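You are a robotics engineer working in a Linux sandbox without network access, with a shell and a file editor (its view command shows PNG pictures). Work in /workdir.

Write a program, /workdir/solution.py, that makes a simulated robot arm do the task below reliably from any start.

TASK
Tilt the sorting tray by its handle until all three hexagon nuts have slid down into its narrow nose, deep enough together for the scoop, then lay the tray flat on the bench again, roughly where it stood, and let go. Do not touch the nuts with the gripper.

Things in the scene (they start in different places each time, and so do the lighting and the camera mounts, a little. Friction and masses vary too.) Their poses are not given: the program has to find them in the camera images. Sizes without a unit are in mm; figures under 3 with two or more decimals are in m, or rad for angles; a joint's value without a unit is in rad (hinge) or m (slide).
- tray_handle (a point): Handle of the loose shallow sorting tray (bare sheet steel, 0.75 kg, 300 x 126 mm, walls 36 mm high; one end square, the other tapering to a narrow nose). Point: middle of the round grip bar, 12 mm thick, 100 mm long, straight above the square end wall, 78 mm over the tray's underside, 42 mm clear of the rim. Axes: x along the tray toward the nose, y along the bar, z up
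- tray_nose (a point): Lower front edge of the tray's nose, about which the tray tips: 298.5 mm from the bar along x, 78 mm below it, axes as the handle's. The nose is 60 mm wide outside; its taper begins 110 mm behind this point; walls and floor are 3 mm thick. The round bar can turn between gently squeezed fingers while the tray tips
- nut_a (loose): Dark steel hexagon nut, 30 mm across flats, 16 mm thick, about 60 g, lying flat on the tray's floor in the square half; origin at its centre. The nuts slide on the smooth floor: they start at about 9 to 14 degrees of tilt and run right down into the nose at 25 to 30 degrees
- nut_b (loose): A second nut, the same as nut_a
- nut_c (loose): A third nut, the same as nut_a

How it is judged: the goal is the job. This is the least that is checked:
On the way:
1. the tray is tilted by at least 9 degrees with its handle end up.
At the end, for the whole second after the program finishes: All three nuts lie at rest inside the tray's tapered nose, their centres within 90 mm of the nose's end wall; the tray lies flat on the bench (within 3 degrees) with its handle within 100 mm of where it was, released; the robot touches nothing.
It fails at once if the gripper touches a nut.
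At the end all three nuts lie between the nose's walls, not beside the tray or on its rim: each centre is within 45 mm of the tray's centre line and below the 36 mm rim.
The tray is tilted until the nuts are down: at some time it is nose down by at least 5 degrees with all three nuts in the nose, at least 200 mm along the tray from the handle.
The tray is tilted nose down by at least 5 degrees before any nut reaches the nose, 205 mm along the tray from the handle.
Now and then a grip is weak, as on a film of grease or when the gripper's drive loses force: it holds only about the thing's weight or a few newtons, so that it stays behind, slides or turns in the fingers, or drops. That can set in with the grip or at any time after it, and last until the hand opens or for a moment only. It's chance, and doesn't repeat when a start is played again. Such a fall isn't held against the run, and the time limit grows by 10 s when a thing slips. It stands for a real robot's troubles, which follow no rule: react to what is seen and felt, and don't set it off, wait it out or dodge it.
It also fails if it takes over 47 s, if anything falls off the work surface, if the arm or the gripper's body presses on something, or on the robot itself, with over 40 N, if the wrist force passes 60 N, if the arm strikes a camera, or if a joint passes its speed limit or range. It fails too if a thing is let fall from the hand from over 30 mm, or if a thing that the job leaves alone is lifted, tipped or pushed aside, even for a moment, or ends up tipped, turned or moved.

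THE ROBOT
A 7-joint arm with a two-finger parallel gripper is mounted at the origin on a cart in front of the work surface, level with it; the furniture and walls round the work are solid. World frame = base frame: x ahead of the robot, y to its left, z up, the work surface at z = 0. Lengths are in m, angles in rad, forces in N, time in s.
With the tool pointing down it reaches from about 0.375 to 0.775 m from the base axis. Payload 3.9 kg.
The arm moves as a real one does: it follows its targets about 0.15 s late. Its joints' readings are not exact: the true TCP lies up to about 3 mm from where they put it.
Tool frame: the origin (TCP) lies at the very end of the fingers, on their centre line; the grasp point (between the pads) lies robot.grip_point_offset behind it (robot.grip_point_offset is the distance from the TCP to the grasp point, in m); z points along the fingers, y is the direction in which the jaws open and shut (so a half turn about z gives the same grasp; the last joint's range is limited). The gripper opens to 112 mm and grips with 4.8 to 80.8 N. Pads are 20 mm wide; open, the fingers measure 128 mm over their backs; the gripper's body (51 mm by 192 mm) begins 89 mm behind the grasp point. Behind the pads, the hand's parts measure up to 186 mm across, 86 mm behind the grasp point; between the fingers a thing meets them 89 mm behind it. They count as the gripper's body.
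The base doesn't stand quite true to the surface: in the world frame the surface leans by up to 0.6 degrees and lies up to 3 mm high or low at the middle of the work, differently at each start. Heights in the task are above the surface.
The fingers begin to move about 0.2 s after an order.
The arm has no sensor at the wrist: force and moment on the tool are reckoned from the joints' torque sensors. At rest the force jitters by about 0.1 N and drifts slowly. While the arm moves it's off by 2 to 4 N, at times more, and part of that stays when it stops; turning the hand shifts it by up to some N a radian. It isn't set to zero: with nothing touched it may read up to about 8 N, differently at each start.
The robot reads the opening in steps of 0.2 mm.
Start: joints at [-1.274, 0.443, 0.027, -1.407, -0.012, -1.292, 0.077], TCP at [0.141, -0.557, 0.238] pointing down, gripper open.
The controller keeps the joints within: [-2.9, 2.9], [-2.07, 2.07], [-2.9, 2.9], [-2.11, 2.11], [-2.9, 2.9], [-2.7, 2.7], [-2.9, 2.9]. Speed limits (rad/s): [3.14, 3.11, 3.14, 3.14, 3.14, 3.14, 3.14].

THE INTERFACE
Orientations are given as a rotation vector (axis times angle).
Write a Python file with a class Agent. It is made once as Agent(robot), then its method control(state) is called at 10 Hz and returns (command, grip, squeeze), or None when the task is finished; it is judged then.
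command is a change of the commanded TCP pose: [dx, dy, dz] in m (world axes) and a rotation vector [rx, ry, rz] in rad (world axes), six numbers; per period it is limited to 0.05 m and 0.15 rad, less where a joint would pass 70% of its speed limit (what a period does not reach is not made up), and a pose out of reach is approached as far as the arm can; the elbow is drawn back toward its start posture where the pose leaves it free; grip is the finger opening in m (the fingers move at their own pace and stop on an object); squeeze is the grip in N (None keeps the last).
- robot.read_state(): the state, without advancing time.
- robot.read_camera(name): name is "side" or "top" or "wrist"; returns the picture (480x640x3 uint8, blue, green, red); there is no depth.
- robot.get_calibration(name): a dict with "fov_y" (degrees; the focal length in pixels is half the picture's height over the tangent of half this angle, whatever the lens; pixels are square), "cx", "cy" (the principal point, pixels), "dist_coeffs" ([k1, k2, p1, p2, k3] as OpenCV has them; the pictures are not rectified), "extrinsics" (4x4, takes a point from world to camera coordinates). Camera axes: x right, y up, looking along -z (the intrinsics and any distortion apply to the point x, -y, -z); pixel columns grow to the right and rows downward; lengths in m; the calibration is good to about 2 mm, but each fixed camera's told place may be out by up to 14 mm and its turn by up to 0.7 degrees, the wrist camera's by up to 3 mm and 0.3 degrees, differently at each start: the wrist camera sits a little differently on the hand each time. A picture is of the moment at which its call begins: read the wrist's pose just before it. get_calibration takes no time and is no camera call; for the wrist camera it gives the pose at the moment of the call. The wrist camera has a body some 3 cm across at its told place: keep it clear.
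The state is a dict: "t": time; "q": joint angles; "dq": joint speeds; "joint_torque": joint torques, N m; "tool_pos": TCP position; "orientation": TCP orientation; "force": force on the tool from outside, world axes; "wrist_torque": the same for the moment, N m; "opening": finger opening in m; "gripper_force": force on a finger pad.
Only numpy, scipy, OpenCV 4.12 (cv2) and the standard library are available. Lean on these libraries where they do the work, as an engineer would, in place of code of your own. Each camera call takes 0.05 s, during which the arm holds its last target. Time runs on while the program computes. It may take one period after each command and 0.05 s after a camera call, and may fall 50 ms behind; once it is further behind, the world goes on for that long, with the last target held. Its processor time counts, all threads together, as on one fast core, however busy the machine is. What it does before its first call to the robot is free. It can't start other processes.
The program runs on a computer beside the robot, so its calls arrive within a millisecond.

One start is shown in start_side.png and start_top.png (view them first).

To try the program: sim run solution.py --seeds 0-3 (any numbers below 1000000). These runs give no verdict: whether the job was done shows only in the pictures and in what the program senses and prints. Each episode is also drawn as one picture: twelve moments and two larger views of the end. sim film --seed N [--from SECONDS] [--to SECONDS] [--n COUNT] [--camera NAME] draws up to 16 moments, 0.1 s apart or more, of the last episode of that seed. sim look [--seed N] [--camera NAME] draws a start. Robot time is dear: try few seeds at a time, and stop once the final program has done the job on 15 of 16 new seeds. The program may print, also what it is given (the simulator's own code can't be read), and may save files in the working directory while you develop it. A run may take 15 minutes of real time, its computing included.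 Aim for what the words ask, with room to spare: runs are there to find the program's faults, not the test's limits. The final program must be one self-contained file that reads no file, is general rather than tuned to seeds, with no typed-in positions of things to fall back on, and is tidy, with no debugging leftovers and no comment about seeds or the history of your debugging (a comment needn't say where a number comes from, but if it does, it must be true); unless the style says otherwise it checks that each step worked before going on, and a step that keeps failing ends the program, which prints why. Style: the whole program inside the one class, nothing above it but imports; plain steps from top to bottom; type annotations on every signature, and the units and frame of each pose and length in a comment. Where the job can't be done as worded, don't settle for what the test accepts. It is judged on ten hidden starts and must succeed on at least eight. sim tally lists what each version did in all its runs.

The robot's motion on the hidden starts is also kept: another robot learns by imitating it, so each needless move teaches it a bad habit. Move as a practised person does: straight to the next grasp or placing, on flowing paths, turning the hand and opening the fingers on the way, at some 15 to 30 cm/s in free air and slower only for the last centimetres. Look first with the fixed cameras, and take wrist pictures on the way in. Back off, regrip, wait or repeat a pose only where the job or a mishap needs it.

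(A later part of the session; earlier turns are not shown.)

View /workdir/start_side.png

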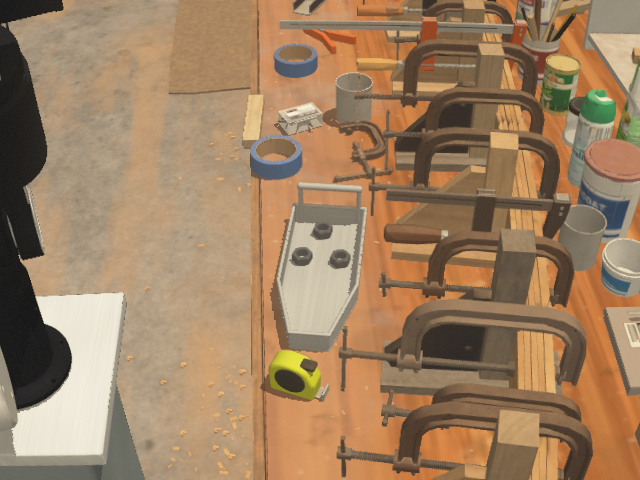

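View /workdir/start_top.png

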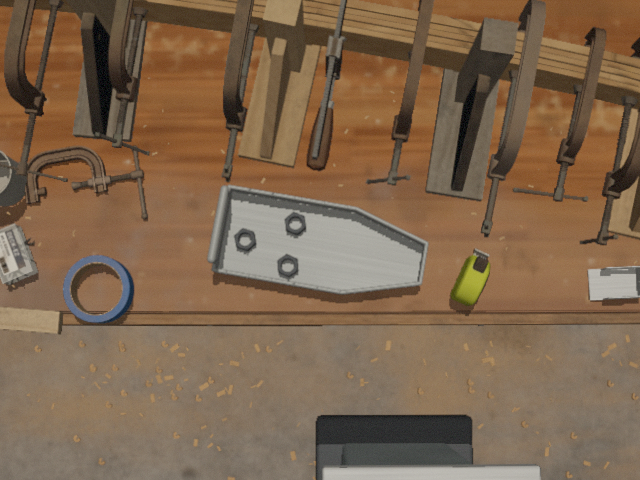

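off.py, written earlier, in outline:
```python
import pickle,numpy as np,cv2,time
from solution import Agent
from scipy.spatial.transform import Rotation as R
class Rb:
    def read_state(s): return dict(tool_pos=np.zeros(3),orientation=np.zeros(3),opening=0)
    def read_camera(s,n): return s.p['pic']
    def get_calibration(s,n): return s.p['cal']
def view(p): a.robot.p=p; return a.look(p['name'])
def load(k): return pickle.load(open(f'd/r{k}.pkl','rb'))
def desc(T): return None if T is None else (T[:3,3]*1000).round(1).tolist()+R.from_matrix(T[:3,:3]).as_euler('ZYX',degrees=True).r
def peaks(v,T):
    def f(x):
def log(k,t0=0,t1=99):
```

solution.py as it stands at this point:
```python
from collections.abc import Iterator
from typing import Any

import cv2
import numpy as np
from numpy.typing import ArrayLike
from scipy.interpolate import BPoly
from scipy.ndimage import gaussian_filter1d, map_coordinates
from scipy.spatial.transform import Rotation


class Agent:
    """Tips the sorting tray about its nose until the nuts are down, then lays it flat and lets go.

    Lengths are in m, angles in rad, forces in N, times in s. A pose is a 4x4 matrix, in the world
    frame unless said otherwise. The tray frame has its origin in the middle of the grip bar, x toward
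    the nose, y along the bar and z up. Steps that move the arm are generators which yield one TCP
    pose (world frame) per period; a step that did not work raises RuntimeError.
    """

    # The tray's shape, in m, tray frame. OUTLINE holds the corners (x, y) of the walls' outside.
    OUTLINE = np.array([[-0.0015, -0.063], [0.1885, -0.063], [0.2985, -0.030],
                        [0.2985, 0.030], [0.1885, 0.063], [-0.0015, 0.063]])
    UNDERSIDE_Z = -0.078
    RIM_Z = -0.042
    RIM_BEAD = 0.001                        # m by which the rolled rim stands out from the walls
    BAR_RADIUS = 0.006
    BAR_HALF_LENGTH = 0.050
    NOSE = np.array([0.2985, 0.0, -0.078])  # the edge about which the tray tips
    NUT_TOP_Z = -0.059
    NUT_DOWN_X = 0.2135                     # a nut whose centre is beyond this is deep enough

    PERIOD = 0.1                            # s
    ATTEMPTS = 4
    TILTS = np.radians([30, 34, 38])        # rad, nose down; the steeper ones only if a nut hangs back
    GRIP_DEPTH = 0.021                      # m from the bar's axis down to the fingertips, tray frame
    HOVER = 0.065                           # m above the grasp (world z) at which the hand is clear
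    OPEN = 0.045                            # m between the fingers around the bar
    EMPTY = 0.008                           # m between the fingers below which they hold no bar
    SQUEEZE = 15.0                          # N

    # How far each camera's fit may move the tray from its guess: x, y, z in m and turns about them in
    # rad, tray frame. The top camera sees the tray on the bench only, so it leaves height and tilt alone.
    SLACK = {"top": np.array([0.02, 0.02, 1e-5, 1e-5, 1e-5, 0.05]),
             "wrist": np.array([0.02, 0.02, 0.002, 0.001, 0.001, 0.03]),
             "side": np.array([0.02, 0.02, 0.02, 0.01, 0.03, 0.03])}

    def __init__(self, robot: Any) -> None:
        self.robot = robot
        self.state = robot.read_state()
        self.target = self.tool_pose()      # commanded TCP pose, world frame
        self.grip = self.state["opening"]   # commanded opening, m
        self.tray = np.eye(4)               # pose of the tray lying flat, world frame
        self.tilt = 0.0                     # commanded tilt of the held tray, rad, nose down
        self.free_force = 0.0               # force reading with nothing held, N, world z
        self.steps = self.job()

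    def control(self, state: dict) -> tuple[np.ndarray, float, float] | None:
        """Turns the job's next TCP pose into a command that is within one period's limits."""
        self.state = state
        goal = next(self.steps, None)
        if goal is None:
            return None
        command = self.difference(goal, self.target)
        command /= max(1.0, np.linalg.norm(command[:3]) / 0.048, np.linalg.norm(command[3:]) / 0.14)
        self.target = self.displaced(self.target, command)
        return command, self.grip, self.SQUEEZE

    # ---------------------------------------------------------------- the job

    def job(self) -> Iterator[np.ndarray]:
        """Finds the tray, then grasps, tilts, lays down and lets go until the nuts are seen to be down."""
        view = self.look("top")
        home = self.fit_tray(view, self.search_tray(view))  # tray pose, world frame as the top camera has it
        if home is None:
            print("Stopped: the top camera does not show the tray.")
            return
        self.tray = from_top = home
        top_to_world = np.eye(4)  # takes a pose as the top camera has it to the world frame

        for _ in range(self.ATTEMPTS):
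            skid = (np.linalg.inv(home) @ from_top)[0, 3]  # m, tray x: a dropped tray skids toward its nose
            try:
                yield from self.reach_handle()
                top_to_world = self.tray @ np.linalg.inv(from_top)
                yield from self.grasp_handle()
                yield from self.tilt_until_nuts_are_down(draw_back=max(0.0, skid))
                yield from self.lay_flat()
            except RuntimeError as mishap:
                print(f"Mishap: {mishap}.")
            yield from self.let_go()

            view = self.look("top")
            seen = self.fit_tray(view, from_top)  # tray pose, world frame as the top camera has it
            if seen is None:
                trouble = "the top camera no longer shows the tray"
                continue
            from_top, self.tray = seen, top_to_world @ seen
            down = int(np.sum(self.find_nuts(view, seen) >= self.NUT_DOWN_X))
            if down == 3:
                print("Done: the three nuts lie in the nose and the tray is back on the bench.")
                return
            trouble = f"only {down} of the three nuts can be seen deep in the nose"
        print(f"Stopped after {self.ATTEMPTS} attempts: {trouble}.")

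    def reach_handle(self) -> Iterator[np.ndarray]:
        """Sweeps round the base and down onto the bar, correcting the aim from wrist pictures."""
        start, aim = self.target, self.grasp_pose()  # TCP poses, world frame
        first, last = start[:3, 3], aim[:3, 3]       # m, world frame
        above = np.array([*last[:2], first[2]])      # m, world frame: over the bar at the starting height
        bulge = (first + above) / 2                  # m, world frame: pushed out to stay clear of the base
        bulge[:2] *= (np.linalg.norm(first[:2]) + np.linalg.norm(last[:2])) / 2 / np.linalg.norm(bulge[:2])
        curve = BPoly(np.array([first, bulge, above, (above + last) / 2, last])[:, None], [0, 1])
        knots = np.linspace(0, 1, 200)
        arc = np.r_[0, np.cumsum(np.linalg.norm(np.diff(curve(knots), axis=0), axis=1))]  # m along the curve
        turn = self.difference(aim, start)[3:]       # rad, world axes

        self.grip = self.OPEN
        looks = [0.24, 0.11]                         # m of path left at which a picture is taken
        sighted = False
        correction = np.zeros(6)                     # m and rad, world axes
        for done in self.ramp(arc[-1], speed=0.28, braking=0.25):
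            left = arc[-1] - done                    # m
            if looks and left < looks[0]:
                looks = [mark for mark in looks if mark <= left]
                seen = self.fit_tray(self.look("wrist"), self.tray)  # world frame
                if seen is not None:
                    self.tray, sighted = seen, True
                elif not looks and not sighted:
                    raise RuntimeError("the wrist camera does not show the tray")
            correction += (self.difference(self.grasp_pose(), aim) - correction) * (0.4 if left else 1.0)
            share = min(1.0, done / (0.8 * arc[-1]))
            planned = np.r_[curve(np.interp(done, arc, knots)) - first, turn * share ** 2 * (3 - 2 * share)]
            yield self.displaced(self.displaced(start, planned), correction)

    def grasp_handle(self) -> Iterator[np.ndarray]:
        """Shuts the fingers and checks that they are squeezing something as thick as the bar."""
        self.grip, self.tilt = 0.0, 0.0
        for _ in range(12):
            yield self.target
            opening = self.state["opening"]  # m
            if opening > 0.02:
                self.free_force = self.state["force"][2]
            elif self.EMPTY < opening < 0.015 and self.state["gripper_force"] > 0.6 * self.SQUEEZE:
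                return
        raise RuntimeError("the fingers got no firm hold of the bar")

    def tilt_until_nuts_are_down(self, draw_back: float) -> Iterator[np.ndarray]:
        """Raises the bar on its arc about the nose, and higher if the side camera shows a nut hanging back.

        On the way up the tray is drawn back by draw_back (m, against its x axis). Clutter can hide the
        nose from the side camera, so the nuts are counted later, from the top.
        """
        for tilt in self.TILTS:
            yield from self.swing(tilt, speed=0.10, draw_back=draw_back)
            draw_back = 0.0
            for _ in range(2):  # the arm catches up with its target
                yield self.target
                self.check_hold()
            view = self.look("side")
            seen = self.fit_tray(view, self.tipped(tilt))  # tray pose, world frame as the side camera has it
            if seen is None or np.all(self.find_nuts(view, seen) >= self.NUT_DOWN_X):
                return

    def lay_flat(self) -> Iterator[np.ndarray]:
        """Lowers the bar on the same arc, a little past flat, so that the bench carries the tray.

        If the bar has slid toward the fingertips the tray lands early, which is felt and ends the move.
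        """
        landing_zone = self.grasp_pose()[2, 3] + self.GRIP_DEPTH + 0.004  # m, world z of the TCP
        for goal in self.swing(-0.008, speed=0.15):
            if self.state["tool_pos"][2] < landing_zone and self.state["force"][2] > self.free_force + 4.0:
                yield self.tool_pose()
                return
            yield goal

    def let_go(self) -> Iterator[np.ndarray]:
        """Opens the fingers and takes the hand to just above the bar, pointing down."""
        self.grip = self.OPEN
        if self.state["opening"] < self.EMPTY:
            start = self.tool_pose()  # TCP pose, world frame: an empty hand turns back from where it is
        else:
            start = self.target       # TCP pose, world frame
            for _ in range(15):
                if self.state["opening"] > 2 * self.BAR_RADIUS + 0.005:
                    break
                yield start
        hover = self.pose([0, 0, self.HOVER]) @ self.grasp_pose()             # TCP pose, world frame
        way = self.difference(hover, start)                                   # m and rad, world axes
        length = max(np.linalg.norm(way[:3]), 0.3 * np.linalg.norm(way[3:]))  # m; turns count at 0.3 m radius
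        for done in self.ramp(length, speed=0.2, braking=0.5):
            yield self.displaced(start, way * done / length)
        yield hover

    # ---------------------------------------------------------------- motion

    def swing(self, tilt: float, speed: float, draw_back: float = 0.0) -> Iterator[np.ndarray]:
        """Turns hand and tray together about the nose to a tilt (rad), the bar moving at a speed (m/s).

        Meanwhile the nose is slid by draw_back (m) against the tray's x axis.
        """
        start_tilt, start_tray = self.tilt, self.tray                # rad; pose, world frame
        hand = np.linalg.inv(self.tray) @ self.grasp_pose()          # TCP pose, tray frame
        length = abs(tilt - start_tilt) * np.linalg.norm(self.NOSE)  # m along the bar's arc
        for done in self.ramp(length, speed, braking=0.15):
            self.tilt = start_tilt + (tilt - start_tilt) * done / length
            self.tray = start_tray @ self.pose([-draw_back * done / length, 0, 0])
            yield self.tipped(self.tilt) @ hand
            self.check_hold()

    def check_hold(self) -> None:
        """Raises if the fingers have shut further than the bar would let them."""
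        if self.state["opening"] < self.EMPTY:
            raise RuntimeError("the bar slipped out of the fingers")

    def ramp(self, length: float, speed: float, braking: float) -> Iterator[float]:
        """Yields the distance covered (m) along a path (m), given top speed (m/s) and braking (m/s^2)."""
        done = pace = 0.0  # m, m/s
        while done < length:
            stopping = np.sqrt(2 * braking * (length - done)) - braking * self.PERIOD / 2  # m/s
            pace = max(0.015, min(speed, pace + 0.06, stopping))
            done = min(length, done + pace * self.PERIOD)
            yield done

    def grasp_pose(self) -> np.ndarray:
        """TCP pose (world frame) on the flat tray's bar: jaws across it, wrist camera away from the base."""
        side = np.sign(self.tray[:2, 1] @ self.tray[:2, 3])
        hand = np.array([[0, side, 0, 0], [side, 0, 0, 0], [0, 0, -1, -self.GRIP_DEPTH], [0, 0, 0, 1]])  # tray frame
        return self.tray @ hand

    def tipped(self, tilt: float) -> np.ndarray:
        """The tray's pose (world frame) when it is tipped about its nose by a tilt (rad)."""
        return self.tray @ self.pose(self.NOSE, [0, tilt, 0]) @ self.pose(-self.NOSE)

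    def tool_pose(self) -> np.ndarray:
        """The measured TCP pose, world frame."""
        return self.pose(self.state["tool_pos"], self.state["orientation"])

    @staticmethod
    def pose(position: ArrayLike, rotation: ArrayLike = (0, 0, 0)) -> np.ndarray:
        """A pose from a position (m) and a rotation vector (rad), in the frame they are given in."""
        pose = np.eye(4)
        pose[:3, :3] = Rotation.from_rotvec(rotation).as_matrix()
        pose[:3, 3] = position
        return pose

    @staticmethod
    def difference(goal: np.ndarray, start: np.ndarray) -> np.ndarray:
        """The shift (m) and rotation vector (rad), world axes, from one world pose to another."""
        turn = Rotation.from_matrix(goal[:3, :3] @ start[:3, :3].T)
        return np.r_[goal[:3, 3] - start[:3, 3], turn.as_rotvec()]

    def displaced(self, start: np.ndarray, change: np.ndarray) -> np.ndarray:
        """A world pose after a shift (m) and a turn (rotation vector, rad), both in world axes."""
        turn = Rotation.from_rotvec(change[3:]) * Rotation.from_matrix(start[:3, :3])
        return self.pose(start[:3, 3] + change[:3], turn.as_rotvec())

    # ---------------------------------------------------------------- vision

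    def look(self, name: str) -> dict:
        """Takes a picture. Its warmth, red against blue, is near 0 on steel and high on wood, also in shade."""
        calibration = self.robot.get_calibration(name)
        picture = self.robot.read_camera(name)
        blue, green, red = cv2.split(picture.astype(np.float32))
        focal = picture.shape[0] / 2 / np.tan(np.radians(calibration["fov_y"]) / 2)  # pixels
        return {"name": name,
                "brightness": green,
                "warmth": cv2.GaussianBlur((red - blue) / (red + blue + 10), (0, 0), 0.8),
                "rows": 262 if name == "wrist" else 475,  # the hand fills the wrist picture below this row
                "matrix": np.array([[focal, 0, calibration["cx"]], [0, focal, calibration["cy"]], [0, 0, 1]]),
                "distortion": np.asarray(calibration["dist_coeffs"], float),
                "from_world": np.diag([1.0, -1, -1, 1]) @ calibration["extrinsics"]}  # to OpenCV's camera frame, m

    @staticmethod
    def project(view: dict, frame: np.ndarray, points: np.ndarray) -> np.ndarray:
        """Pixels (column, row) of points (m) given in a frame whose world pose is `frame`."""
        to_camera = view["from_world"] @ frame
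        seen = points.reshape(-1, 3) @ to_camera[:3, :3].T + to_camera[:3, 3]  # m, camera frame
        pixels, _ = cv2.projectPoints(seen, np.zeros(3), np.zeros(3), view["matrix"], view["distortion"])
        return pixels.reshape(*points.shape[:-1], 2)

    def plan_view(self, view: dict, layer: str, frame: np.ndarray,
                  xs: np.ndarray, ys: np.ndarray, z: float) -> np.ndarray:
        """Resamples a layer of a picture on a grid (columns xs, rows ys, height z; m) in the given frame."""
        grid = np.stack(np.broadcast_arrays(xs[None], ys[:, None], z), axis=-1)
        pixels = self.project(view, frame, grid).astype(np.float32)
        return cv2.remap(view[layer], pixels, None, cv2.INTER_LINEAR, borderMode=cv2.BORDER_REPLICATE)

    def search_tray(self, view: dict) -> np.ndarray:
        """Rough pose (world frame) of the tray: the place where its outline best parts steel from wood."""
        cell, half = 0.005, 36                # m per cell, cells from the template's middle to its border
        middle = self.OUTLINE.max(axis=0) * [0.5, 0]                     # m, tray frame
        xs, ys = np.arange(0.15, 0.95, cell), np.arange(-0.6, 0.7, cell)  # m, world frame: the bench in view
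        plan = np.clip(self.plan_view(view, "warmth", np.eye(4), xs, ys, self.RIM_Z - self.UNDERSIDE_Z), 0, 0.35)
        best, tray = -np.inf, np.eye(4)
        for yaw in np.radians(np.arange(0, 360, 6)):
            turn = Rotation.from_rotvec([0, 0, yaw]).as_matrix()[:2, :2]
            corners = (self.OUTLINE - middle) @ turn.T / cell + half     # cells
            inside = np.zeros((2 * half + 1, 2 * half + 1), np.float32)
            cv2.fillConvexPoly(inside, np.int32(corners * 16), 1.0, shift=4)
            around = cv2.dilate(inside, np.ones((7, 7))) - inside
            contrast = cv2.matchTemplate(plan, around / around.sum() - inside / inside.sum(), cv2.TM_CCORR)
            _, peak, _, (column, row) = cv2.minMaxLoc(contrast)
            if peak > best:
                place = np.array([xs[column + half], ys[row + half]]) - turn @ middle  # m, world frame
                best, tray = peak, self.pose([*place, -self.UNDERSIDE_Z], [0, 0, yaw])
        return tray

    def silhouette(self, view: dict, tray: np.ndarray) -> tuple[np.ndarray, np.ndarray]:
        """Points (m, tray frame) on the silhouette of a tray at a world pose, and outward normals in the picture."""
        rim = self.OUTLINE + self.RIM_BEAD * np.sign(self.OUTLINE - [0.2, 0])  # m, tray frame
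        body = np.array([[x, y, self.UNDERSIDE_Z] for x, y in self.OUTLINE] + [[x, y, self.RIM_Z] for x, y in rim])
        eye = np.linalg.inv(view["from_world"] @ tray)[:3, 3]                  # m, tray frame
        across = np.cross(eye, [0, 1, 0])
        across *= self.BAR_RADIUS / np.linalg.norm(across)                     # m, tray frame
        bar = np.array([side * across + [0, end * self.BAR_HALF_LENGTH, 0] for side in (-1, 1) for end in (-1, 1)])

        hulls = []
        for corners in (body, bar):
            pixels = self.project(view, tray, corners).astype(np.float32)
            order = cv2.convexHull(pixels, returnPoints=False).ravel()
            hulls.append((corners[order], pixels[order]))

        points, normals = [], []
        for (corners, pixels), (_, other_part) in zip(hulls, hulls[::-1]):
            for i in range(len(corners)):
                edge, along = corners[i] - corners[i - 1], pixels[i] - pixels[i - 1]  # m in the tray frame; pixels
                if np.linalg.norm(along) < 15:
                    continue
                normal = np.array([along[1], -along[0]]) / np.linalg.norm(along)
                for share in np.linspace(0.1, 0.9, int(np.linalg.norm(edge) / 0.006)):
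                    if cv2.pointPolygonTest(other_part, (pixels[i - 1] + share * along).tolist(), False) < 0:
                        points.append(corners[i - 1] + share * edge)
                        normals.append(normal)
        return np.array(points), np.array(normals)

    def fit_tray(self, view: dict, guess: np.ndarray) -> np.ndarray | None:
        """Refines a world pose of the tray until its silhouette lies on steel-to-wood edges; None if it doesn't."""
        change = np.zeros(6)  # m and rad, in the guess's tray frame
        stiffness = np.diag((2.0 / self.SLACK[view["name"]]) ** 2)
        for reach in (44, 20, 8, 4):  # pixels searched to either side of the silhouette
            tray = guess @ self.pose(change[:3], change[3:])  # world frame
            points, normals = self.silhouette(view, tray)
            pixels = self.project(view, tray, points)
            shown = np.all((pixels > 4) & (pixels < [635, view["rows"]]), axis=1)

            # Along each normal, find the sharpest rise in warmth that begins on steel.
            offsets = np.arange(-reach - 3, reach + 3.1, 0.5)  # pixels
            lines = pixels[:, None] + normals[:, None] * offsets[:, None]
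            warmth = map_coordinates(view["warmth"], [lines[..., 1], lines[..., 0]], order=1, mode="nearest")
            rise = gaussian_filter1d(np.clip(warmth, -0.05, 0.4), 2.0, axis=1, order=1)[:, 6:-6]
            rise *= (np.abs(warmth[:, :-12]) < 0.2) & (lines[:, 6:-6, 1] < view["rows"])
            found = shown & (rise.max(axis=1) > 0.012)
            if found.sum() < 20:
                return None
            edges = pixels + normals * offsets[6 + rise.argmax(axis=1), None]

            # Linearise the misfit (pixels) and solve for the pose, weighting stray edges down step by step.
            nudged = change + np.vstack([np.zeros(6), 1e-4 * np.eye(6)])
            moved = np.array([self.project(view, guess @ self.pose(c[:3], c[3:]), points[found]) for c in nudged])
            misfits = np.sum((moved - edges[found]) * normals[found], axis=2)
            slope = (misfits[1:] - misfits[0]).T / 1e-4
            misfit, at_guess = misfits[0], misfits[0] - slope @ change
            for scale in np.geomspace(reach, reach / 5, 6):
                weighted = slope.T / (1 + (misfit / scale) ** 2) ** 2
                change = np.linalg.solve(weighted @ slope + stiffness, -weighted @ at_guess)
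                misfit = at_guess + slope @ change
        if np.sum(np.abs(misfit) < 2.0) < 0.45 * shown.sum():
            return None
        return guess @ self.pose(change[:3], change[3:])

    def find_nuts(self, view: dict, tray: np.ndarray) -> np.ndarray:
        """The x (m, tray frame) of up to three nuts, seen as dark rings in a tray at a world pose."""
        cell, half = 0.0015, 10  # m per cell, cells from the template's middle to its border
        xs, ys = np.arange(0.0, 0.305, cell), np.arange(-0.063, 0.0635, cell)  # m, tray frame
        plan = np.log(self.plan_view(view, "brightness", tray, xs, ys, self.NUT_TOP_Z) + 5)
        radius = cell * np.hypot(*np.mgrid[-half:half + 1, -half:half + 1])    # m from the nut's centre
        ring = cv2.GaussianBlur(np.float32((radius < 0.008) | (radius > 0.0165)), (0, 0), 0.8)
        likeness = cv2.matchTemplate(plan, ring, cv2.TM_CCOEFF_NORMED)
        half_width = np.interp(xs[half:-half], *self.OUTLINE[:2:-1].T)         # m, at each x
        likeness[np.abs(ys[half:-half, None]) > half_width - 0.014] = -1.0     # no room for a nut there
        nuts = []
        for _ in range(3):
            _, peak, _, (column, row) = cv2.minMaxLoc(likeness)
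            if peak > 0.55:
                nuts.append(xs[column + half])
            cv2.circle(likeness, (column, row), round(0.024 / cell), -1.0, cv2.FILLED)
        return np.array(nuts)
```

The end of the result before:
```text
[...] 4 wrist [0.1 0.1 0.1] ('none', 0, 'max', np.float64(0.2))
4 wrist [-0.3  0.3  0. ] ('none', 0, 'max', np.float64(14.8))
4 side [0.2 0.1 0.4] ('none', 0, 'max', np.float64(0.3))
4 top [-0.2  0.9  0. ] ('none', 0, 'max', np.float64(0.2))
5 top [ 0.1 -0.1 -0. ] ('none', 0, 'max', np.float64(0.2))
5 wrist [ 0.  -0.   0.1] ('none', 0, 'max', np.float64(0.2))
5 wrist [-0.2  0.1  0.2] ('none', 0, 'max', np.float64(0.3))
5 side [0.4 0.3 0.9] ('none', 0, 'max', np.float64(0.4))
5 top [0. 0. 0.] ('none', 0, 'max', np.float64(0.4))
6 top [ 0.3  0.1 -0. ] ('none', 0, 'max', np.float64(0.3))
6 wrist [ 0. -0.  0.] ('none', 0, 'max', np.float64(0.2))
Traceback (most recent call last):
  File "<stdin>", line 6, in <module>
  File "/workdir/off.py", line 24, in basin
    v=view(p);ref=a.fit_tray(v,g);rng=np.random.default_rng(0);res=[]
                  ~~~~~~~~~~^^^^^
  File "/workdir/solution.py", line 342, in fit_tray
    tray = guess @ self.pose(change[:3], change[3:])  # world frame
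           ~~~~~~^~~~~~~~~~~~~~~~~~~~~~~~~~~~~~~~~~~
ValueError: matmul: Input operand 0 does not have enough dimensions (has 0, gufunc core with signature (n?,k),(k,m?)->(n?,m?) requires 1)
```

```bash
cd /workdir; python3 - <<'E'
s=open('solution.py').read()
def rep(a,b):
    global s
    assert s.count(a)==1,a
    s=s.replace(a,b)
a=s.index('        hulls = []'); b=s.index('    def fit_tray')
s=s[:a]+'''        corners = np.vstack([body, bar])                                       # m, tray frame
        pixels = self.project(view, tray, corners).astype(np.float32)
        hull = cv2.convexHull(pixels, returnPoints=False).ravel()

        points, normals = [], []
        for i, j in zip(np.roll(hull, 1), hull):
            length, along = np.linalg.norm(corners[j] - corners[i]), pixels[j] - pixels[i]  # m; pixels
            same_part = (i < len(body)) == (j < len(body))
            if same_part and length > 0.02 and np.linalg.norm(along) > 15:
                for share in np.linspace(0.1, 0.9, int(length / 0.006)):
                    points.append(corners[i] + share * (corners[j] - corners[i]))
                    normals.append(np.array([along[1], -along[0]]) / np.linalg.norm(along))
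        return np.array(points), np.array(normals)

'''+s[b:]
rep('''for end in (-1, 1)])

        corners''','''for end in (-1, 1)])
        corners''')
rep('''            # Along each normal, find the sharpest rise in warmth that begins on steel.
''','''            # Along each normal, find the sharpest rise in warmth that begins on steel. The strip of
            # wood that shows between bar and end wall is wiped out, so that the two are not confused.
''')
rep('''            rise = gaussian''','''            on_bar = points[:, 2] > self.RIM_Z / 2
            warmth[on_bar] = grey_opening(warmth[on_bar], size=(1, reach + 1), mode="nearest")
            rise = gaussian''')
rep("gaussian_filter1d, map_coordinates","gaussian_filter1d, grey_opening, map_coordinates")
rep('"""Points (m, tray frame) on the silhouette of a tray at a world pose, and outward normals in the picture."""','"""Points (m, tray frame) on the outer silhouette of a tray at a world pose, and their normals in pixels."""')
open('solution.py','w').write(s)
E
cat > t3.py <<'E'
from off import *
import sys
for k in range(int(sys.argv[1]),int(sys.argv[2])):
    for p in load(k)['pics']:
        v=view(p);t=time.time();T=a.fit_tray(v,p['guess']);t=time.time()-t
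        dd=(np.linalg.inv(p['fit'])@T)[:3,3]*1000 if T is not None else None
        print(k,p['name'],round(t,3),dd.round(1) if T is not None else None,basin(p,p['guess'] if p['name']!='wrist' else p['fit'],16,.028 if p['name']=='wrist' else .015))
E
python3 t3.py 2 13
```

```text
2 top 0.024 [0.1 0.3 0. ] ('none', 0, 'max', np.float64(0.5))
2 wrist 0.022 [ 4.9  0.5 -0.3] ('none', 0, 'max', np.float64(2.4))
2 wrist 0.026 [ 0.1 -0.2 -0.5] ('none', 0, 'max', np.float64(0.3))
2 side 0.037 [0.8 0.2 0.7] ('none', 0, 'max', np.float64(0.7))
2 top 0.037 [-0.  -0.2  0. ] ('none', 0, 'max', np.float64(0.3))
3 top 0.04 [-0.   0.5 -0. ] ('none', 0, 'max', np.float64(0.5))
3 wrist 0.031 [ 0.4 -0.  -0.3] ('none', 0, 'max', np.float64(0.2))
3 wrist 0.024 [-0.1  0.   0.1] ('none', 0, 'max', np.float64(0.2))
3 side 0.026 [-0.1  0.1  1.4] ('none', 0, 'max', np.float64(0.6))
3 top 0.041 [0.1 0.1 0. ] ('none', 0, 'max', np.float64(0.3))
4 top 0.024 [-0.2  0.7  0. ] ('none', 0, 'max', np.float64(0.4))
4 wrist 0.027 [1.1 0.1 0.3] ('none', 0, 'max', np.float64(0.3))
4 wrist 0.026 [-0.  -0.1 -0.1] ('none', 0, 'max', np.float64(0.4))
4 side 0.023 [0.3 0.2 0.8] ('none', 0, 'max', np.float64(0.3))
4 top 0.043 [-0.1  0.9  0. ] ('none', 0, 'max', np.float64(0.3))
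5 top 0.035 [-0.  -0.1  0. ] ('none', 0, 'max', np.float64(0.2))
5 wrist 0.03 [ 0.5  0.  -0. ] ('none', 0, 'max', np.float64(0.1))
5 wrist 0.022 [-0. -0. -0.] ('none', 0, 'max', np.float64(0.3))
5 side 0.025 [-0.1  0.1 -0.8] ('none', 0, 'max', np.float64(0.5))
5 top 0.032 [-0.2  0.   0. ] ('none', 0, 'max', np.float64(0.3))
6 top 0.033 [ 0.4  0.1 -0. ] ('none', 0, 'max', np.float64(0.3))
6 wrist 0.037 [ 0.1 -0.1  0. ] ('none', 0, 'max', np.float64(0.3))
6 wrist 0.027 [ 0.  0. -0.] ('none', 0, 'max', np.float64(0.2))
6 side 0.044 [ 0.1  0.  -0.3] ('none', 0, 'max', np.float64(0.3))
6 top 0.043 [-0.  0.  0.] ('none', 0, 'max', np.float64(0.4))
7 top 0.039 [ 0.   0.7 -0. ] ('none', 0, 'max', np.float64(0.4))
7 wrist 0.035 [ 4.   0.5 -0.3] ('none', 0, 'max', np.float64(2.5))
7 wrist 0.037 [ 0.1 -0.   0. ] ('none', 0, 'max', np.float64(0.3))
7 side 0.05 [-0.1 -0.3 -1.9] ('none', 0, 'max', np.float64(0.4))
7 top 0.043 [ 0.1  0.  -0. ] ('none', 0, 'max', np.float64(0.3))
8 top 0.038 [0.  0.1 0. ] ('none', 0, 'max', np.float64(0.2))
8 wrist 0.025 [ 0.4  0.2 -0.6] ('none', 0, 'max', np.float64(0.2))
8 wrist 0.029 [-0. -0.  0.] ('none', 0, 'max', np.float64(0.3))
8 top 0.025 [ 0.  0. -0.] ('none', 0, 'max', np.float64(0.3))
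8 wrist 0.027 [ 0.   0.1 -0. ] ('none', 0, 'max', np.float64(0.3))
8 side 0.024 [ 0.3 -0.2  0.1] ('none', 0, 'max', np.float64(0.4))
8 top 0.03 [-0.  0. -0.] ('none', 0, 'max', np.float64(0.1))
9 top 0.041 [-0.   0.6  0. ] ('none', 0, 'max', np.float64(0.6))
9 wrist 0.02 [ 0.5  0.1 -0.4] ('none', 0, 'max', np.float64(0.2))
9 wrist 0.021 [0.2 0.  0.1] ('none', 0, 'max', np.float64(0.3))
9 top 0.026 [ 0.1  0.3 -0. ] ('none', 0, 'max', np.float64(0.3))
9 wrist 0.028 [-1.8  0.   0.1] ('none', 0, 'max', np.float64(0.2))
9 side 0.033 [-0.1  0.  -0.5] ('none', 0, 'max', np.float64(0.4))
9 top 0.029 [ 0.2 -0.1 -0. ] ('none', 0, 'max', np.float64(0.3))
10 top 0.037 [ 0.1  1.2 -0. ] ('none', 0, 'max', np.float64(0.9))
10 wrist 0.025 [ 0.2  0.  -0.1] ('none', 0, 'max', np.float64(0.3))
10 wrist 0.02 [-0.1  0.  -0.2] ('none', 0, 'max', np.float64(0.2))
10 side 0.024 [ 0.2 -0.1  1.4] ('none', 0, 'max', np.float64(0.2))
10 top 0.025 [0.2 1.7 0. ] ('none', 0, 'max', np.float64(1.4))
11 top 0.026 [0.3 0.3 0. ] ('none', 0, 'max', np.float64(0.4))
11 wrist 0.034 [ 6.2  0.6 -0.5] ('none', 0, 'max', np.float64(0.3))
11 wrist 0.021 [ 0.4  0.2 -0. ] ('none', 0, 'max', np.float64(1.3))
11 side 0.023 [-0.1 -0.4 -1.8] ('none', 0, 'max', np.float64(0.4))
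11 top 0.023 [0.  0.1 0. ] ('none', 0, 'max', np.float64(0.2))
12 top 0.033 [ 0.  0. -0.] ('none', 0, 'max', np.float64(0.1))
12 wrist 0.026 [4.6 0.6 0.1] ('none', 0, 'max', np.float64(3.8))
12 wrist 0.019 [-0.1 -0.1 -0.1] ('none', 0, 'max', np.float64(0.6))
12 top 0.04 [-0.2 -0.   0. ] ('none', 0, 'max', np.float64(0.4))
12 wrist 0.034 [-1.8 -0.2  0.3] ('none', 0, 'max', np.float64(0.1))
12 side 0.021 [-0.1 -0.  -1.6] ('none', 0, 'max', np.float64(0.6))
12 top 0.024 [ 0.2  0.1 -0. ] ('none', 0, 'max', np.float64(0.3))
```

```bash
cd /workdir; python3 - <<'E'
from off import *
for k in range(2,13):
    P=load(k)['pics'];W=[p for p in P if p['name']=='wrist'][:2]
    for sl in (.002,.004,.02):
        a.SLACK['wrist'][2]=sl;T=W[0]['guess'];o=[]
        for p in W: T=a.fit_tray(view(p),T);o.append(desc(T)[:4])
        print(k,sl,o)
E
```

```text
2 0.002 [[475.3, 338.3, 78.2, -99.09], [476.0, 339.8, 79.5, -98.64]]
2 0.004 [[475.7, 339.6, 83.5, -98.95], [476.5, 339.8, 85.2, -98.83]]
2 0.02 [[475.7, 339.3, 84.2, -98.96], [476.6, 339.8, 85.3, -98.85]]
3 0.002 [[502.0, 237.5, 80.2, -99.69], [502.7, 237.7, 80.8, -99.68]]
3 0.004 [[502.1, 237.5, 80.6, -99.72], [502.7, 237.7, 80.9, -99.69]]
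3 0.02 [[502.1, 237.4, 81.1, -99.72], [502.7, 237.7, 81.0, -99.69]]
4 0.002 [[491.2, 324.6, 80.5, -96.57], [492.3, 325.0, 83.2, -96.47]]
4 0.004 [[491.3, 324.3, 82.2, -96.61], [492.4, 324.9, 83.7, -96.52]]
4 0.02 [[491.4, 324.3, 82.3, -96.62], [492.4, 325.0, 84.0, -96.53]]
5 0.002 [[478.7, 274.0, 79.5, -103.22], [480.0, 275.5, 81.4, -103.02]]
5 0.004 [[478.7, 274.1, 79.8, -103.22], [480.1, 275.5, 81.8, -103.06]]
5 0.02 [[478.8, 274.1, 80.0, -103.22], [480.1, 275.5, 82.0, -103.07]]
6 0.002 [[444.6, 255.0, 82.3, -79.32], [445.8, 255.6, 82.3, -79.28]]
6 0.004 [[444.8, 254.2, 83.8, -79.34], [445.8, 255.5, 82.6, -79.29]]
6 0.02 [[444.7, 254.3, 83.8, -79.3], [445.7, 255.5, 82.6, -79.27]]
7 0.002 [[499.5, 323.5, 78.2, -102.79], [500.5, 324.9, 79.8, -102.39]]
7 0.004 [[500.0, 324.2, 84.2, -102.67], [500.9, 325.5, 84.6, -102.46]]
7 0.02 [[500.0, 324.1, 84.8, -102.69], [500.9, 325.6, 84.7, -102.46]]
8 0.002 [[485.0, 229.6, 82.7, -93.71], [485.2, 230.1, 83.7, -93.61]]
8 0.004 [[484.8, 229.6, 83.6, -93.64], [485.2, 230.1, 84.2, -93.61]]
8 0.02 [[484.8, 229.4, 84.1, -93.64], [485.2, 230.2, 84.1, -93.59]]
9 0.002 [[472.9, 268.6, 82.7, -94.07], [473.3, 268.4, 86.2, -94.01]]
9 0.004 [[472.9, 267.9, 84.7, -94.12], [473.4, 268.4, 86.9, -94.03]]
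9 0.02 [[472.9, 267.9, 85.1, -94.15], [473.5, 268.4, 87.2, -94.06]]
10 0.002 [[450.8, 272.2, 82.7, -88.99], [451.6, 272.6, 85.1, -88.98]]
10 0.004 [[450.8, 271.8, 84.0, -89.01], [451.7, 272.7, 85.4, -89.02]]
10 0.02 [[450.7, 271.2, 84.9, -89.03], [451.6, 272.6, 85.7, -89.02]]
11 0.002 [[485.0, 304.7, 78.1, -101.85], [485.5, 307.8, 78.7, -101.22]]
11 0.004 [[485.8, 306.5, 84.0, -101.67], [486.0, 306.9, 85.9, -101.5]]
11 0.02 [[485.8, 306.4, 85.7, -101.65], [486.0, 306.9, 86.1, -101.51]]
12 0.002 [[490.2, 336.3, 78.1, -102.57], [490.5, 339.9, 78.7, -102.12]]
12 0.004 [[490.7, 337.6, 83.2, -102.38], [491.0, 338.6, 84.1, -102.39]]
12 0.02 [[490.9, 337.8, 84.2, -102.35], [490.7, 338.7, 84.2, -102.34]]
```

```bash
cd /workdir; sed -i 's/0.02, 0.02, 0.002, 0.001, 0.001, 0.03/0.02, 0.02, 0.006, 0.001, 0.001, 0.03/; s/GRIP_DEPTH = 0.021/GRIP_DEPTH = 0.024/' solution.py; awk 'length>120' solution.py; cat solution.py; python3 t3.py 2 13 | grep wrist | awk '{print $(NF-2),$NF}' | sort | uniq -c
```

```text
from collections.abc import Iterator
from typing import Any

import cv2
import numpy as np
from numpy.typing import ArrayLike
from scipy.interpolate import BPoly
from scipy.ndimage import gaussian_filter1d, grey_opening, map_coordinates
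from scipy.spatial.transform import Rotation


class Agent:
    """Tips the sorting tray about its nose until the nuts are down, then lays it flat and lets go.

    Lengths are in m, angles in rad, forces in N, times in s. A pose is a 4x4 matrix, in the world
    frame unless said otherwise. The tray frame has its origin in the middle of the grip bar, x toward
    the nose, y along the bar and z up. Steps that move the arm are generators which yield one TCP
    pose (world frame) per period; a step that did not work raises RuntimeError.
    """

    # The tray's shape, in m, tray frame. OUTLINE holds the corners (x, y) of the walls' outside.
    OUTLINE = np.array([[-0.0015, -0.063], [0.1885, -0.063], [0.2985, -0.030],
                        [0.2985, 0.030], [0.1885, 0.063], [-0.0015, 0.063]])
    UNDERSIDE_Z = -0.078
    RIM_Z = -0.042
    RIM_BEAD = 0.001                        # m by which the rolled rim stands out from the walls
    BAR_RADIUS = 0.006
    BAR_HALF_LENGTH = 0.050
    NOSE = np.array([0.2985, 0.0, -0.078])  # the edge about which the tray tips
    NUT_TOP_Z = -0.059
    NUT_DOWN_X = 0.2135                     # a nut whose centre is beyond this is deep enough

    PERIOD = 0.1                            # s
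    ATTEMPTS = 4
    TILTS = np.radians([30, 34, 38])        # rad, nose down; the steeper ones only if a nut hangs back
    GRIP_DEPTH = 0.024                      # m from the bar's axis down to the fingertips, tray frame
    HOVER = 0.065                           # m above the grasp (world z) at which the hand is clear
    OPEN = 0.045                            # m between the fingers around the bar
    EMPTY = 0.008                           # m between the fingers below which they hold no bar
    SQUEEZE = 15.0                          # N

    # How far each camera's fit may move the tray from its guess: x, y, z in m and turns about them in
    # rad, tray frame. The top camera sees the tray on the bench only, so it leaves height and tilt alone.
    SLACK = {"top": np.array([0.02, 0.02, 1e-5, 1e-5, 1e-5, 0.05]),
             "wrist": np.array([0.02, 0.02, 0.006, 0.001, 0.001, 0.03]),
             "side": np.array([0.02, 0.02, 0.02, 0.01, 0.03, 0.03])}

    def __init__(self, robot: Any) -> None:
        self.robot = robot
        self.state = robot.read_state()
        self.target = self.tool_pose()      # commanded TCP pose, world frame
        self.grip = self.state["opening"]   # commanded opening, m
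        self.tray = np.eye(4)               # pose of the tray lying flat, world frame
        self.tilt = 0.0                     # commanded tilt of the held tray, rad, nose down
        self.free_force = 0.0               # force reading with nothing held, N, world z
        self.steps = self.job()

    def control(self, state: dict) -> tuple[np.ndarray, float, float] | None:
        """Turns the job's next TCP pose into a command that is within one period's limits."""
        self.state = state
        goal = next(self.steps, None)
        if goal is None:
            return None
        command = self.difference(goal, self.target)
        command /= max(1.0, np.linalg.norm(command[:3]) / 0.048, np.linalg.norm(command[3:]) / 0.14)
        self.target = self.displaced(self.target, command)
        return command, self.grip, self.SQUEEZE

    # ---------------------------------------------------------------- the job

    def job(self) -> Iterator[np.ndarray]:
        """Finds the tray, then grasps, tilts, lays down and lets go until the nuts are seen to be down."""
        view = self.look("top")
        home = self.fit_tray(view, self.search_tray(view))  # tray pose, world frame as the top camera has it
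        if home is None:
            print("Stopped: the top camera does not show the tray.")
            return
        self.tray = from_top = home
        top_to_world = np.eye(4)  # takes a pose as the top camera has it to the world frame

        for _ in range(self.ATTEMPTS):
            skid = (np.linalg.inv(home) @ from_top)[0, 3]  # m, tray x: a dropped tray skids toward its nose
            try:
                yield from self.reach_handle()
                top_to_world = self.tray @ np.linalg.inv(from_top)
                yield from self.grasp_handle()
                yield from self.tilt_until_nuts_are_down(draw_back=max(0.0, skid))
                yield from self.lay_flat()
            except RuntimeError as mishap:
                print(f"Mishap: {mishap}.")
            yield from self.let_go()

            view = self.look("top")
            seen = self.fit_tray(view, from_top)  # tray pose, world frame as the top camera has it
            if seen is None:
                trouble = "the top camera no longer shows the tray"
                continue
            from_top, self.tray = seen, top_to_world @ seen
            down = int(np.sum(self.find_nuts(view, seen) >= self.NUT_DOWN_X))
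            if down == 3:
                print("Done: the three nuts lie in the nose and the tray is back on the bench.")
                return
            trouble = f"only {down} of the three nuts can be seen deep in the nose"
        print(f"Stopped after {self.ATTEMPTS} attempts: {trouble}.")

    def reach_handle(self) -> Iterator[np.ndarray]:
        """Sweeps round the base and down onto the bar, correcting the aim from wrist pictures."""
        start, aim = self.target, self.grasp_pose()  # TCP poses, world frame
        first, last = start[:3, 3], aim[:3, 3]       # m, world frame
        above = np.array([*last[:2], first[2]])      # m, world frame: over the bar at the starting height
        bulge = (first + above) / 2                  # m, world frame: pushed out to stay clear of the base
        bulge[:2] *= (np.linalg.norm(first[:2]) + np.linalg.norm(last[:2])) / 2 / np.linalg.norm(bulge[:2])
        curve = BPoly(np.array([first, bulge, above, (above + last) / 2, last])[:, None], [0, 1])
        knots = np.linspace(0, 1, 200)
        arc = np.r_[0, np.cumsum(np.linalg.norm(np.diff(curve(knots), axis=0), axis=1))]  # m along the curve
        turn = self.difference(aim, start)[3:]       # rad, world axes

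        self.grip = self.OPEN
        looks = [0.24, 0.11]                         # m of path left at which a picture is taken
        sighted = False
        correction = np.zeros(6)                     # m and rad, world axes
        for done in self.ramp(arc[-1], speed=0.28, braking=0.25):
            left = arc[-1] - done                    # m
            if looks and left < looks[0]:
                looks = [mark for mark in looks if mark <= left]
                seen = self.fit_tray(self.look("wrist"), self.tray)  # world frame
                if seen is not None:
                    self.tray, sighted = seen, True
                elif not looks and not sighted:
                    raise RuntimeError("the wrist camera does not show the tray")
            correction += (self.difference(self.grasp_pose(), aim) - correction) * (0.4 if left else 1.0)
            share = min(1.0, done / (0.8 * arc[-1]))
            planned = np.r_[curve(np.interp(done, arc, knots)) - first, turn * share ** 2 * (3 - 2 * share)]
            yield self.displaced(self.displaced(start, planned), correction)

    def grasp_handle(self) -> Iterator[np.ndarray]:
        """Shuts the fingers and checks that they are squeezing something as thick as the bar."""
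        self.grip, self.tilt = 0.0, 0.0
        for _ in range(12):
            yield self.target
            opening = self.state["opening"]  # m
            if opening > 0.02:
                self.free_force = self.state["force"][2]
            elif self.EMPTY < opening < 0.015 and self.state["gripper_force"] > 0.6 * self.SQUEEZE:
                return
        raise RuntimeError("the fingers got no firm hold of the bar")

    def tilt_until_nuts_are_down(self, draw_back: float) -> Iterator[np.ndarray]:
        """Raises the bar on its arc about the nose, and higher if the side camera shows a nut hanging back.

        On the way up the tray is drawn back by draw_back (m, against its x axis). Clutter can hide the
        nose from the side camera, so the nuts are counted later, from the top.
        """
        for tilt in self.TILTS:
            yield from self.swing(tilt, speed=0.10, draw_back=draw_back)
            draw_back = 0.0
            for _ in range(2):  # the arm catches up with its target
                yield self.target
                self.check_hold()
            view = self.look("side")
            seen = self.fit_tray(view, self.tipped(tilt))  # tray pose, world frame as the side camera has it
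            if seen is None or np.all(self.find_nuts(view, seen) >= self.NUT_DOWN_X):
                return

    def lay_flat(self) -> Iterator[np.ndarray]:
        """Lowers the bar on the same arc, a little past flat, so that the bench carries the tray.

        If the bar has slid toward the fingertips the tray lands early, which is felt and ends the move.
        """
        landing_zone = self.grasp_pose()[2, 3] + self.GRIP_DEPTH + 0.004  # m, world z of the TCP
        for goal in self.swing(-0.008, speed=0.15):
            if self.state["tool_pos"][2] < landing_zone and self.state["force"][2] > self.free_force + 4.0:
                yield self.tool_pose()
                return
            yield goal

    def let_go(self) -> Iterator[np.ndarray]:
        """Opens the fingers and takes the hand to just above the bar, pointing down."""
        self.grip = self.OPEN
        if self.state["opening"] < self.EMPTY:
            start = self.tool_pose()  # TCP pose, world frame: an empty hand turns back from where it is
        else:
            start = self.target       # TCP pose, world frame
            for _ in range(15):
                if self.state["opening"] > 2 * self.BAR_RADIUS + 0.005:
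                    break
                yield start
        hover = self.pose([0, 0, self.HOVER]) @ self.grasp_pose()             # TCP pose, world frame
        way = self.difference(hover, start)                                   # m and rad, world axes
        length = max(np.linalg.norm(way[:3]), 0.3 * np.linalg.norm(way[3:]))  # m; turns count at 0.3 m radius
        for done in self.ramp(length, speed=0.2, braking=0.5):
            yield self.displaced(start, way * done / length)
        yield hover

    # ---------------------------------------------------------------- motion

    def swing(self, tilt: float, speed: float, draw_back: float = 0.0) -> Iterator[np.ndarray]:
        """Turns hand and tray together about the nose to a tilt (rad), the bar moving at a speed (m/s).

        Meanwhile the nose is slid by draw_back (m) against the tray's x axis.
        """
        start_tilt, start_tray = self.tilt, self.tray                # rad; pose, world frame
        hand = np.linalg.inv(self.tray) @ self.grasp_pose()          # TCP pose, tray frame
        length = abs(tilt - start_tilt) * np.linalg.norm(self.NOSE)  # m along the bar's arc
        for done in self.ramp(length, speed, braking=0.15):
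            self.tilt = start_tilt + (tilt - start_tilt) * done / length
            self.tray = start_tray @ self.pose([-draw_back * done / length, 0, 0])
            yield self.tipped(self.tilt) @ hand
            self.check_hold()

    def check_hold(self) -> None:
        """Raises if the fingers have shut further than the bar would let them."""
        if self.state["opening"] < self.EMPTY:
            raise RuntimeError("the bar slipped out of the fingers")

    def ramp(self, length: float, speed: float, braking: float) -> Iterator[float]:
        """Yields the distance covered (m) along a path (m), given top speed (m/s) and braking (m/s^2)."""
        done = pace = 0.0  # m, m/s
        while done < length:
            stopping = np.sqrt(2 * braking * (length - done)) - braking * self.PERIOD / 2  # m/s
            pace = max(0.015, min(speed, pace + 0.06, stopping))
            done = min(length, done + pace * self.PERIOD)
            yield done

    def grasp_pose(self) -> np.ndarray:
        """TCP pose (world frame) on the flat tray's bar: jaws across it, wrist camera away from the base."""
        side = np.sign(self.tray[:2, 1] @ self.tray[:2, 3])
        hand = np.array([[0, side, 0, 0], [side, 0, 0, 0], [0, 0, -1, -self.GRIP_DEPTH], [0, 0, 0, 1]])  # tray frame
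        return self.tray @ hand

    def tipped(self, tilt: float) -> np.ndarray:
        """The tray's pose (world frame) when it is tipped about its nose by a tilt (rad)."""
        return self.tray @ self.pose(self.NOSE, [0, tilt, 0]) @ self.pose(-self.NOSE)

    def tool_pose(self) -> np.ndarray:
        """The measured TCP pose, world frame."""
        return self.pose(self.state["tool_pos"], self.state["orientation"])

    @staticmethod
    def pose(position: ArrayLike, rotation: ArrayLike = (0, 0, 0)) -> np.ndarray:
        """A pose from a position (m) and a rotation vector (rad), in the frame they are given in."""
        pose = np.eye(4)
        pose[:3, :3] = Rotation.from_rotvec(rotation).as_matrix()
        pose[:3, 3] = position
        return pose

    @staticmethod
    def difference(goal: np.ndarray, start: np.ndarray) -> np.ndarray:
        """The shift (m) and rotation vector (rad), world axes, from one world pose to another."""
        turn = Rotation.from_matrix(goal[:3, :3] @ start[:3, :3].T)
        return np.r_[goal[:3, 3] - start[:3, 3], turn.as_rotvec()]

    def displaced(self, start: np.ndarray, change: np.ndarray) -> np.ndarray:
        """A world pose after a shift (m) and a turn (rotation vector, rad), both in world axes."""
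        turn = Rotation.from_rotvec(change[3:]) * Rotation.from_matrix(start[:3, :3])
        return self.pose(start[:3, 3] + change[:3], turn.as_rotvec())

    # ---------------------------------------------------------------- vision

    def look(self, name: str) -> dict:
        """Takes a picture. Its warmth, red against blue, is near 0 on steel and high on wood, also in shade."""
        calibration = self.robot.get_calibration(name)
        picture = self.robot.read_camera(name)
        blue, green, red = cv2.split(picture.astype(np.float32))
        focal = picture.shape[0] / 2 / np.tan(np.radians(calibration["fov_y"]) / 2)  # pixels
        return {"name": name,
                "brightness": green,
                "warmth": cv2.GaussianBlur((red - blue) / (red + blue + 10), (0, 0), 0.8),
                "rows": 262 if name == "wrist" else 475,  # the hand fills the wrist picture below this row
                "matrix": np.array([[focal, 0, calibration["cx"]], [0, focal, calibration["cy"]], [0, 0, 1]]),
                "distortion": np.asarray(calibration["dist_coeffs"], float),
                "from_world": np.diag([1.0, -1, -1, 1]) @ calibration["extrinsics"]}  # to OpenCV's camera frame, m

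    @staticmethod
    def project(view: dict, frame: np.ndarray, points: np.ndarray) -> np.ndarray:
        """Pixels (column, row) of points (m) given in a frame whose world pose is `frame`."""
        to_camera = view["from_world"] @ frame
        seen = points.reshape(-1, 3) @ to_camera[:3, :3].T + to_camera[:3, 3]  # m, camera frame
        pixels, _ = cv2.projectPoints(seen, np.zeros(3), np.zeros(3), view["matrix"], view["distortion"])
        return pixels.reshape(*points.shape[:-1], 2)

    def plan_view(self, view: dict, layer: str, frame: np.ndarray,
                  xs: np.ndarray, ys: np.ndarray, z: float) -> np.ndarray:
        """Resamples a layer of a picture on a grid (columns xs, rows ys, height z; m) in the given frame."""
        grid = np.stack(np.broadcast_arrays(xs[None], ys[:, None], z), axis=-1)
        pixels = self.project(view, frame, grid).astype(np.float32)
        return cv2.remap(view[layer], pixels, None, cv2.INTER_LINEAR, borderMode=cv2.BORDER_REPLICATE)

    def search_tray(self, view: dict) -> np.ndarray:
        """Rough pose (world frame) of the tray: the place where its outline best parts steel from wood."""
        cell, half = 0.005, 36                # m per cell, cells from the template's middle to its border
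        middle = self.OUTLINE.max(axis=0) * [0.5, 0]                     # m, tray frame
        xs, ys = np.arange(0.15, 0.95, cell), np.arange(-0.6, 0.7, cell)  # m, world frame: the bench in view
        plan = np.clip(self.plan_view(view, "warmth", np.eye(4), xs, ys, self.RIM_Z - self.UNDERSIDE_Z), 0, 0.35)
        best, tray = -np.inf, np.eye(4)
        for yaw in np.radians(np.arange(0, 360, 6)):
            turn = Rotation.from_rotvec([0, 0, yaw]).as_matrix()[:2, :2]
            corners = (self.OUTLINE - middle) @ turn.T / cell + half     # cells
            inside = np.zeros((2 * half + 1, 2 * half + 1), np.float32)
            cv2.fillConvexPoly(inside, np.int32(corners * 16), 1.0, shift=4)
            around = cv2.dilate(inside, np.ones((7, 7))) - inside
            contrast = cv2.matchTemplate(plan, around / around.sum() - inside / inside.sum(), cv2.TM_CCORR)
            _, peak, _, (column, row) = cv2.minMaxLoc(contrast)
            if peak > best:
                place = np.array([xs[column + half], ys[row + half]]) - turn @ middle  # m, world frame
                best, tray = peak, self.pose([*place, -self.UNDERSIDE_Z], [0, 0, yaw])
        return tray

    def silhouette(self, view: dict, tray: np.ndarray) -> tuple[np.ndarray, np.ndarray]:
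        """Points (m, tray frame) on the outer silhouette of a tray at a world pose, and their normals in pixels."""
        rim = self.OUTLINE + self.RIM_BEAD * np.sign(self.OUTLINE - [0.2, 0])  # m, tray frame
        body = np.array([[x, y, self.UNDERSIDE_Z] for x, y in self.OUTLINE] + [[x, y, self.RIM_Z] for x, y in rim])
        eye = np.linalg.inv(view["from_world"] @ tray)[:3, 3]                  # m, tray frame
        across = np.cross(eye, [0, 1, 0])
        across *= self.BAR_RADIUS / np.linalg.norm(across)                     # m, tray frame
        bar = np.array([side * across + [0, end * self.BAR_HALF_LENGTH, 0] for side in (-1, 1) for end in (-1, 1)])
        corners = np.vstack([body, bar])                                       # m, tray frame
        pixels = self.project(view, tray, corners).astype(np.float32)
        hull = cv2.convexHull(pixels, returnPoints=False).ravel()

        points, normals = [], []
        for i, j in zip(np.roll(hull, 1), hull):
            length, along = np.linalg.norm(corners[j] - corners[i]), pixels[j] - pixels[i]  # m; pixels
            same_part = (i < len(body)) == (j < len(body))
            if same_part and length > 0.02 and np.linalg.norm(along) > 15:
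                for share in np.linspace(0.1, 0.9, int(length / 0.006)):
                    points.append(corners[i] + share * (corners[j] - corners[i]))
                    normals.append(np.array([along[1], -along[0]]) / np.linalg.norm(along))
        return np.array(points), np.array(normals)

    def fit_tray(self, view: dict, guess: np.ndarray) -> np.ndarray | None:
        """Refines a world pose of the tray until its silhouette lies on steel-to-wood edges; None if it doesn't."""
        change = np.zeros(6)  # m and rad, in the guess's tray frame
        stiffness = np.diag((2.0 / self.SLACK[view["name"]]) ** 2)
        for reach in (44, 20, 8, 4):  # pixels searched to either side of the silhouette
            tray = guess @ self.pose(change[:3], change[3:])  # world frame
            points, normals = self.silhouette(view, tray)
            pixels = self.project(view, tray, points)
            shown = np.all((pixels > 4) & (pixels < [635, view["rows"]]), axis=1)

            # Along each normal, find the sharpest rise in warmth that begins on steel. The strip of
            # wood that shows between bar and end wall is wiped out, so that the two are not confused.
            offsets = np.arange(-reach - 3, reach + 3.1, 0.5)  # pixels
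            lines = pixels[:, None] + normals[:, None] * offsets[:, None]
            warmth = map_coordinates(view["warmth"], [lines[..., 1], lines[..., 0]], order=1, mode="nearest")
            on_bar = points[:, 2] > self.RIM_Z / 2
            warmth[on_bar] = grey_opening(warmth[on_bar], size=(1, reach + 1), mode="nearest")
            rise = gaussian_filter1d(np.clip(warmth, -0.05, 0.4), 2.0, axis=1, order=1)[:, 6:-6]
            rise *= (np.abs(warmth[:, :-12]) < 0.2) & (lines[:, 6:-6, 1] < view["rows"])
            found = shown & (rise.max(axis=1) > 0.012)
            if found.sum() < 20:
                return None
            edges = pixels + normals * offsets[6 + rise.argmax(axis=1), None]

            # Linearise the misfit (pixels) and solve for the pose, weighting stray edges down step by step.
            nudged = change + np.vstack([np.zeros(6), 1e-4 * np.eye(6)])
            moved = np.array([self.project(view, guess @ self.pose(c[:3], c[3:]), points[found]) for c in nudged])
            misfits = np.sum((moved - edges[found]) * normals[found], axis=2)
            slope = (misfits[1:] - misfits[0]).T / 1e-4
            misfit, at_guess = misfits[0], misfits[0] - slope @ change
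            for scale in np.geomspace(reach, reach / 5, 6):
                weighted = slope.T / (1 + (misfit / scale) ** 2) ** 2
                change = np.linalg.solve(weighted @ slope + stiffness, -weighted @ at_guess)
                misfit = at_guess + slope @ change
        if np.sum(np.abs(misfit) < 2.0) < 0.45 * shown.sum():
            return None
        return guess @ self.pose(change[:3], change[3:])

    def find_nuts(self, view: dict, tray: np.ndarray) -> np.ndarray:
        """The x (m, tray frame) of up to three nuts, seen as dark rings in a tray at a world pose."""
        cell, half = 0.0015, 10  # m per cell, cells from the template's middle to its border
        xs, ys = np.arange(0.0, 0.305, cell), np.arange(-0.063, 0.0635, cell)  # m, tray frame
        plan = np.log(self.plan_view(view, "brightness", tray, xs, ys, self.NUT_TOP_Z) + 5)
        radius = cell * np.hypot(*np.mgrid[-half:half + 1, -half:half + 1])    # m from the nut's centre
        ring = cv2.GaussianBlur(np.float32((radius < 0.008) | (radius > 0.0165)), (0, 0), 0.8)
        likeness = cv2.matchTemplate(plan, ring, cv2.TM_CCOEFF_NORMED)
        half_width = np.interp(xs[half:-half], *self.OUTLINE[:2:-1].T)         # m, at each x
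        likeness[np.abs(ys[half:-half, None]) > half_width - 0.014] = -1.0     # no room for a nut there
        nuts = []
        for _ in range(3):
            _, peak, _, (column, row) = cv2.minMaxLoc(likeness)
            if peak > 0.55:
                nuts.append(xs[column + half])
            cv2.circle(likeness, (column, row), round(0.024 / cell), -1.0, cv2.FILLED)
        return np.array(nuts)
      6 0, np.float64(0.1))
     14 0, np.float64(0.2))
      5 0, np.float64(0.3))
```

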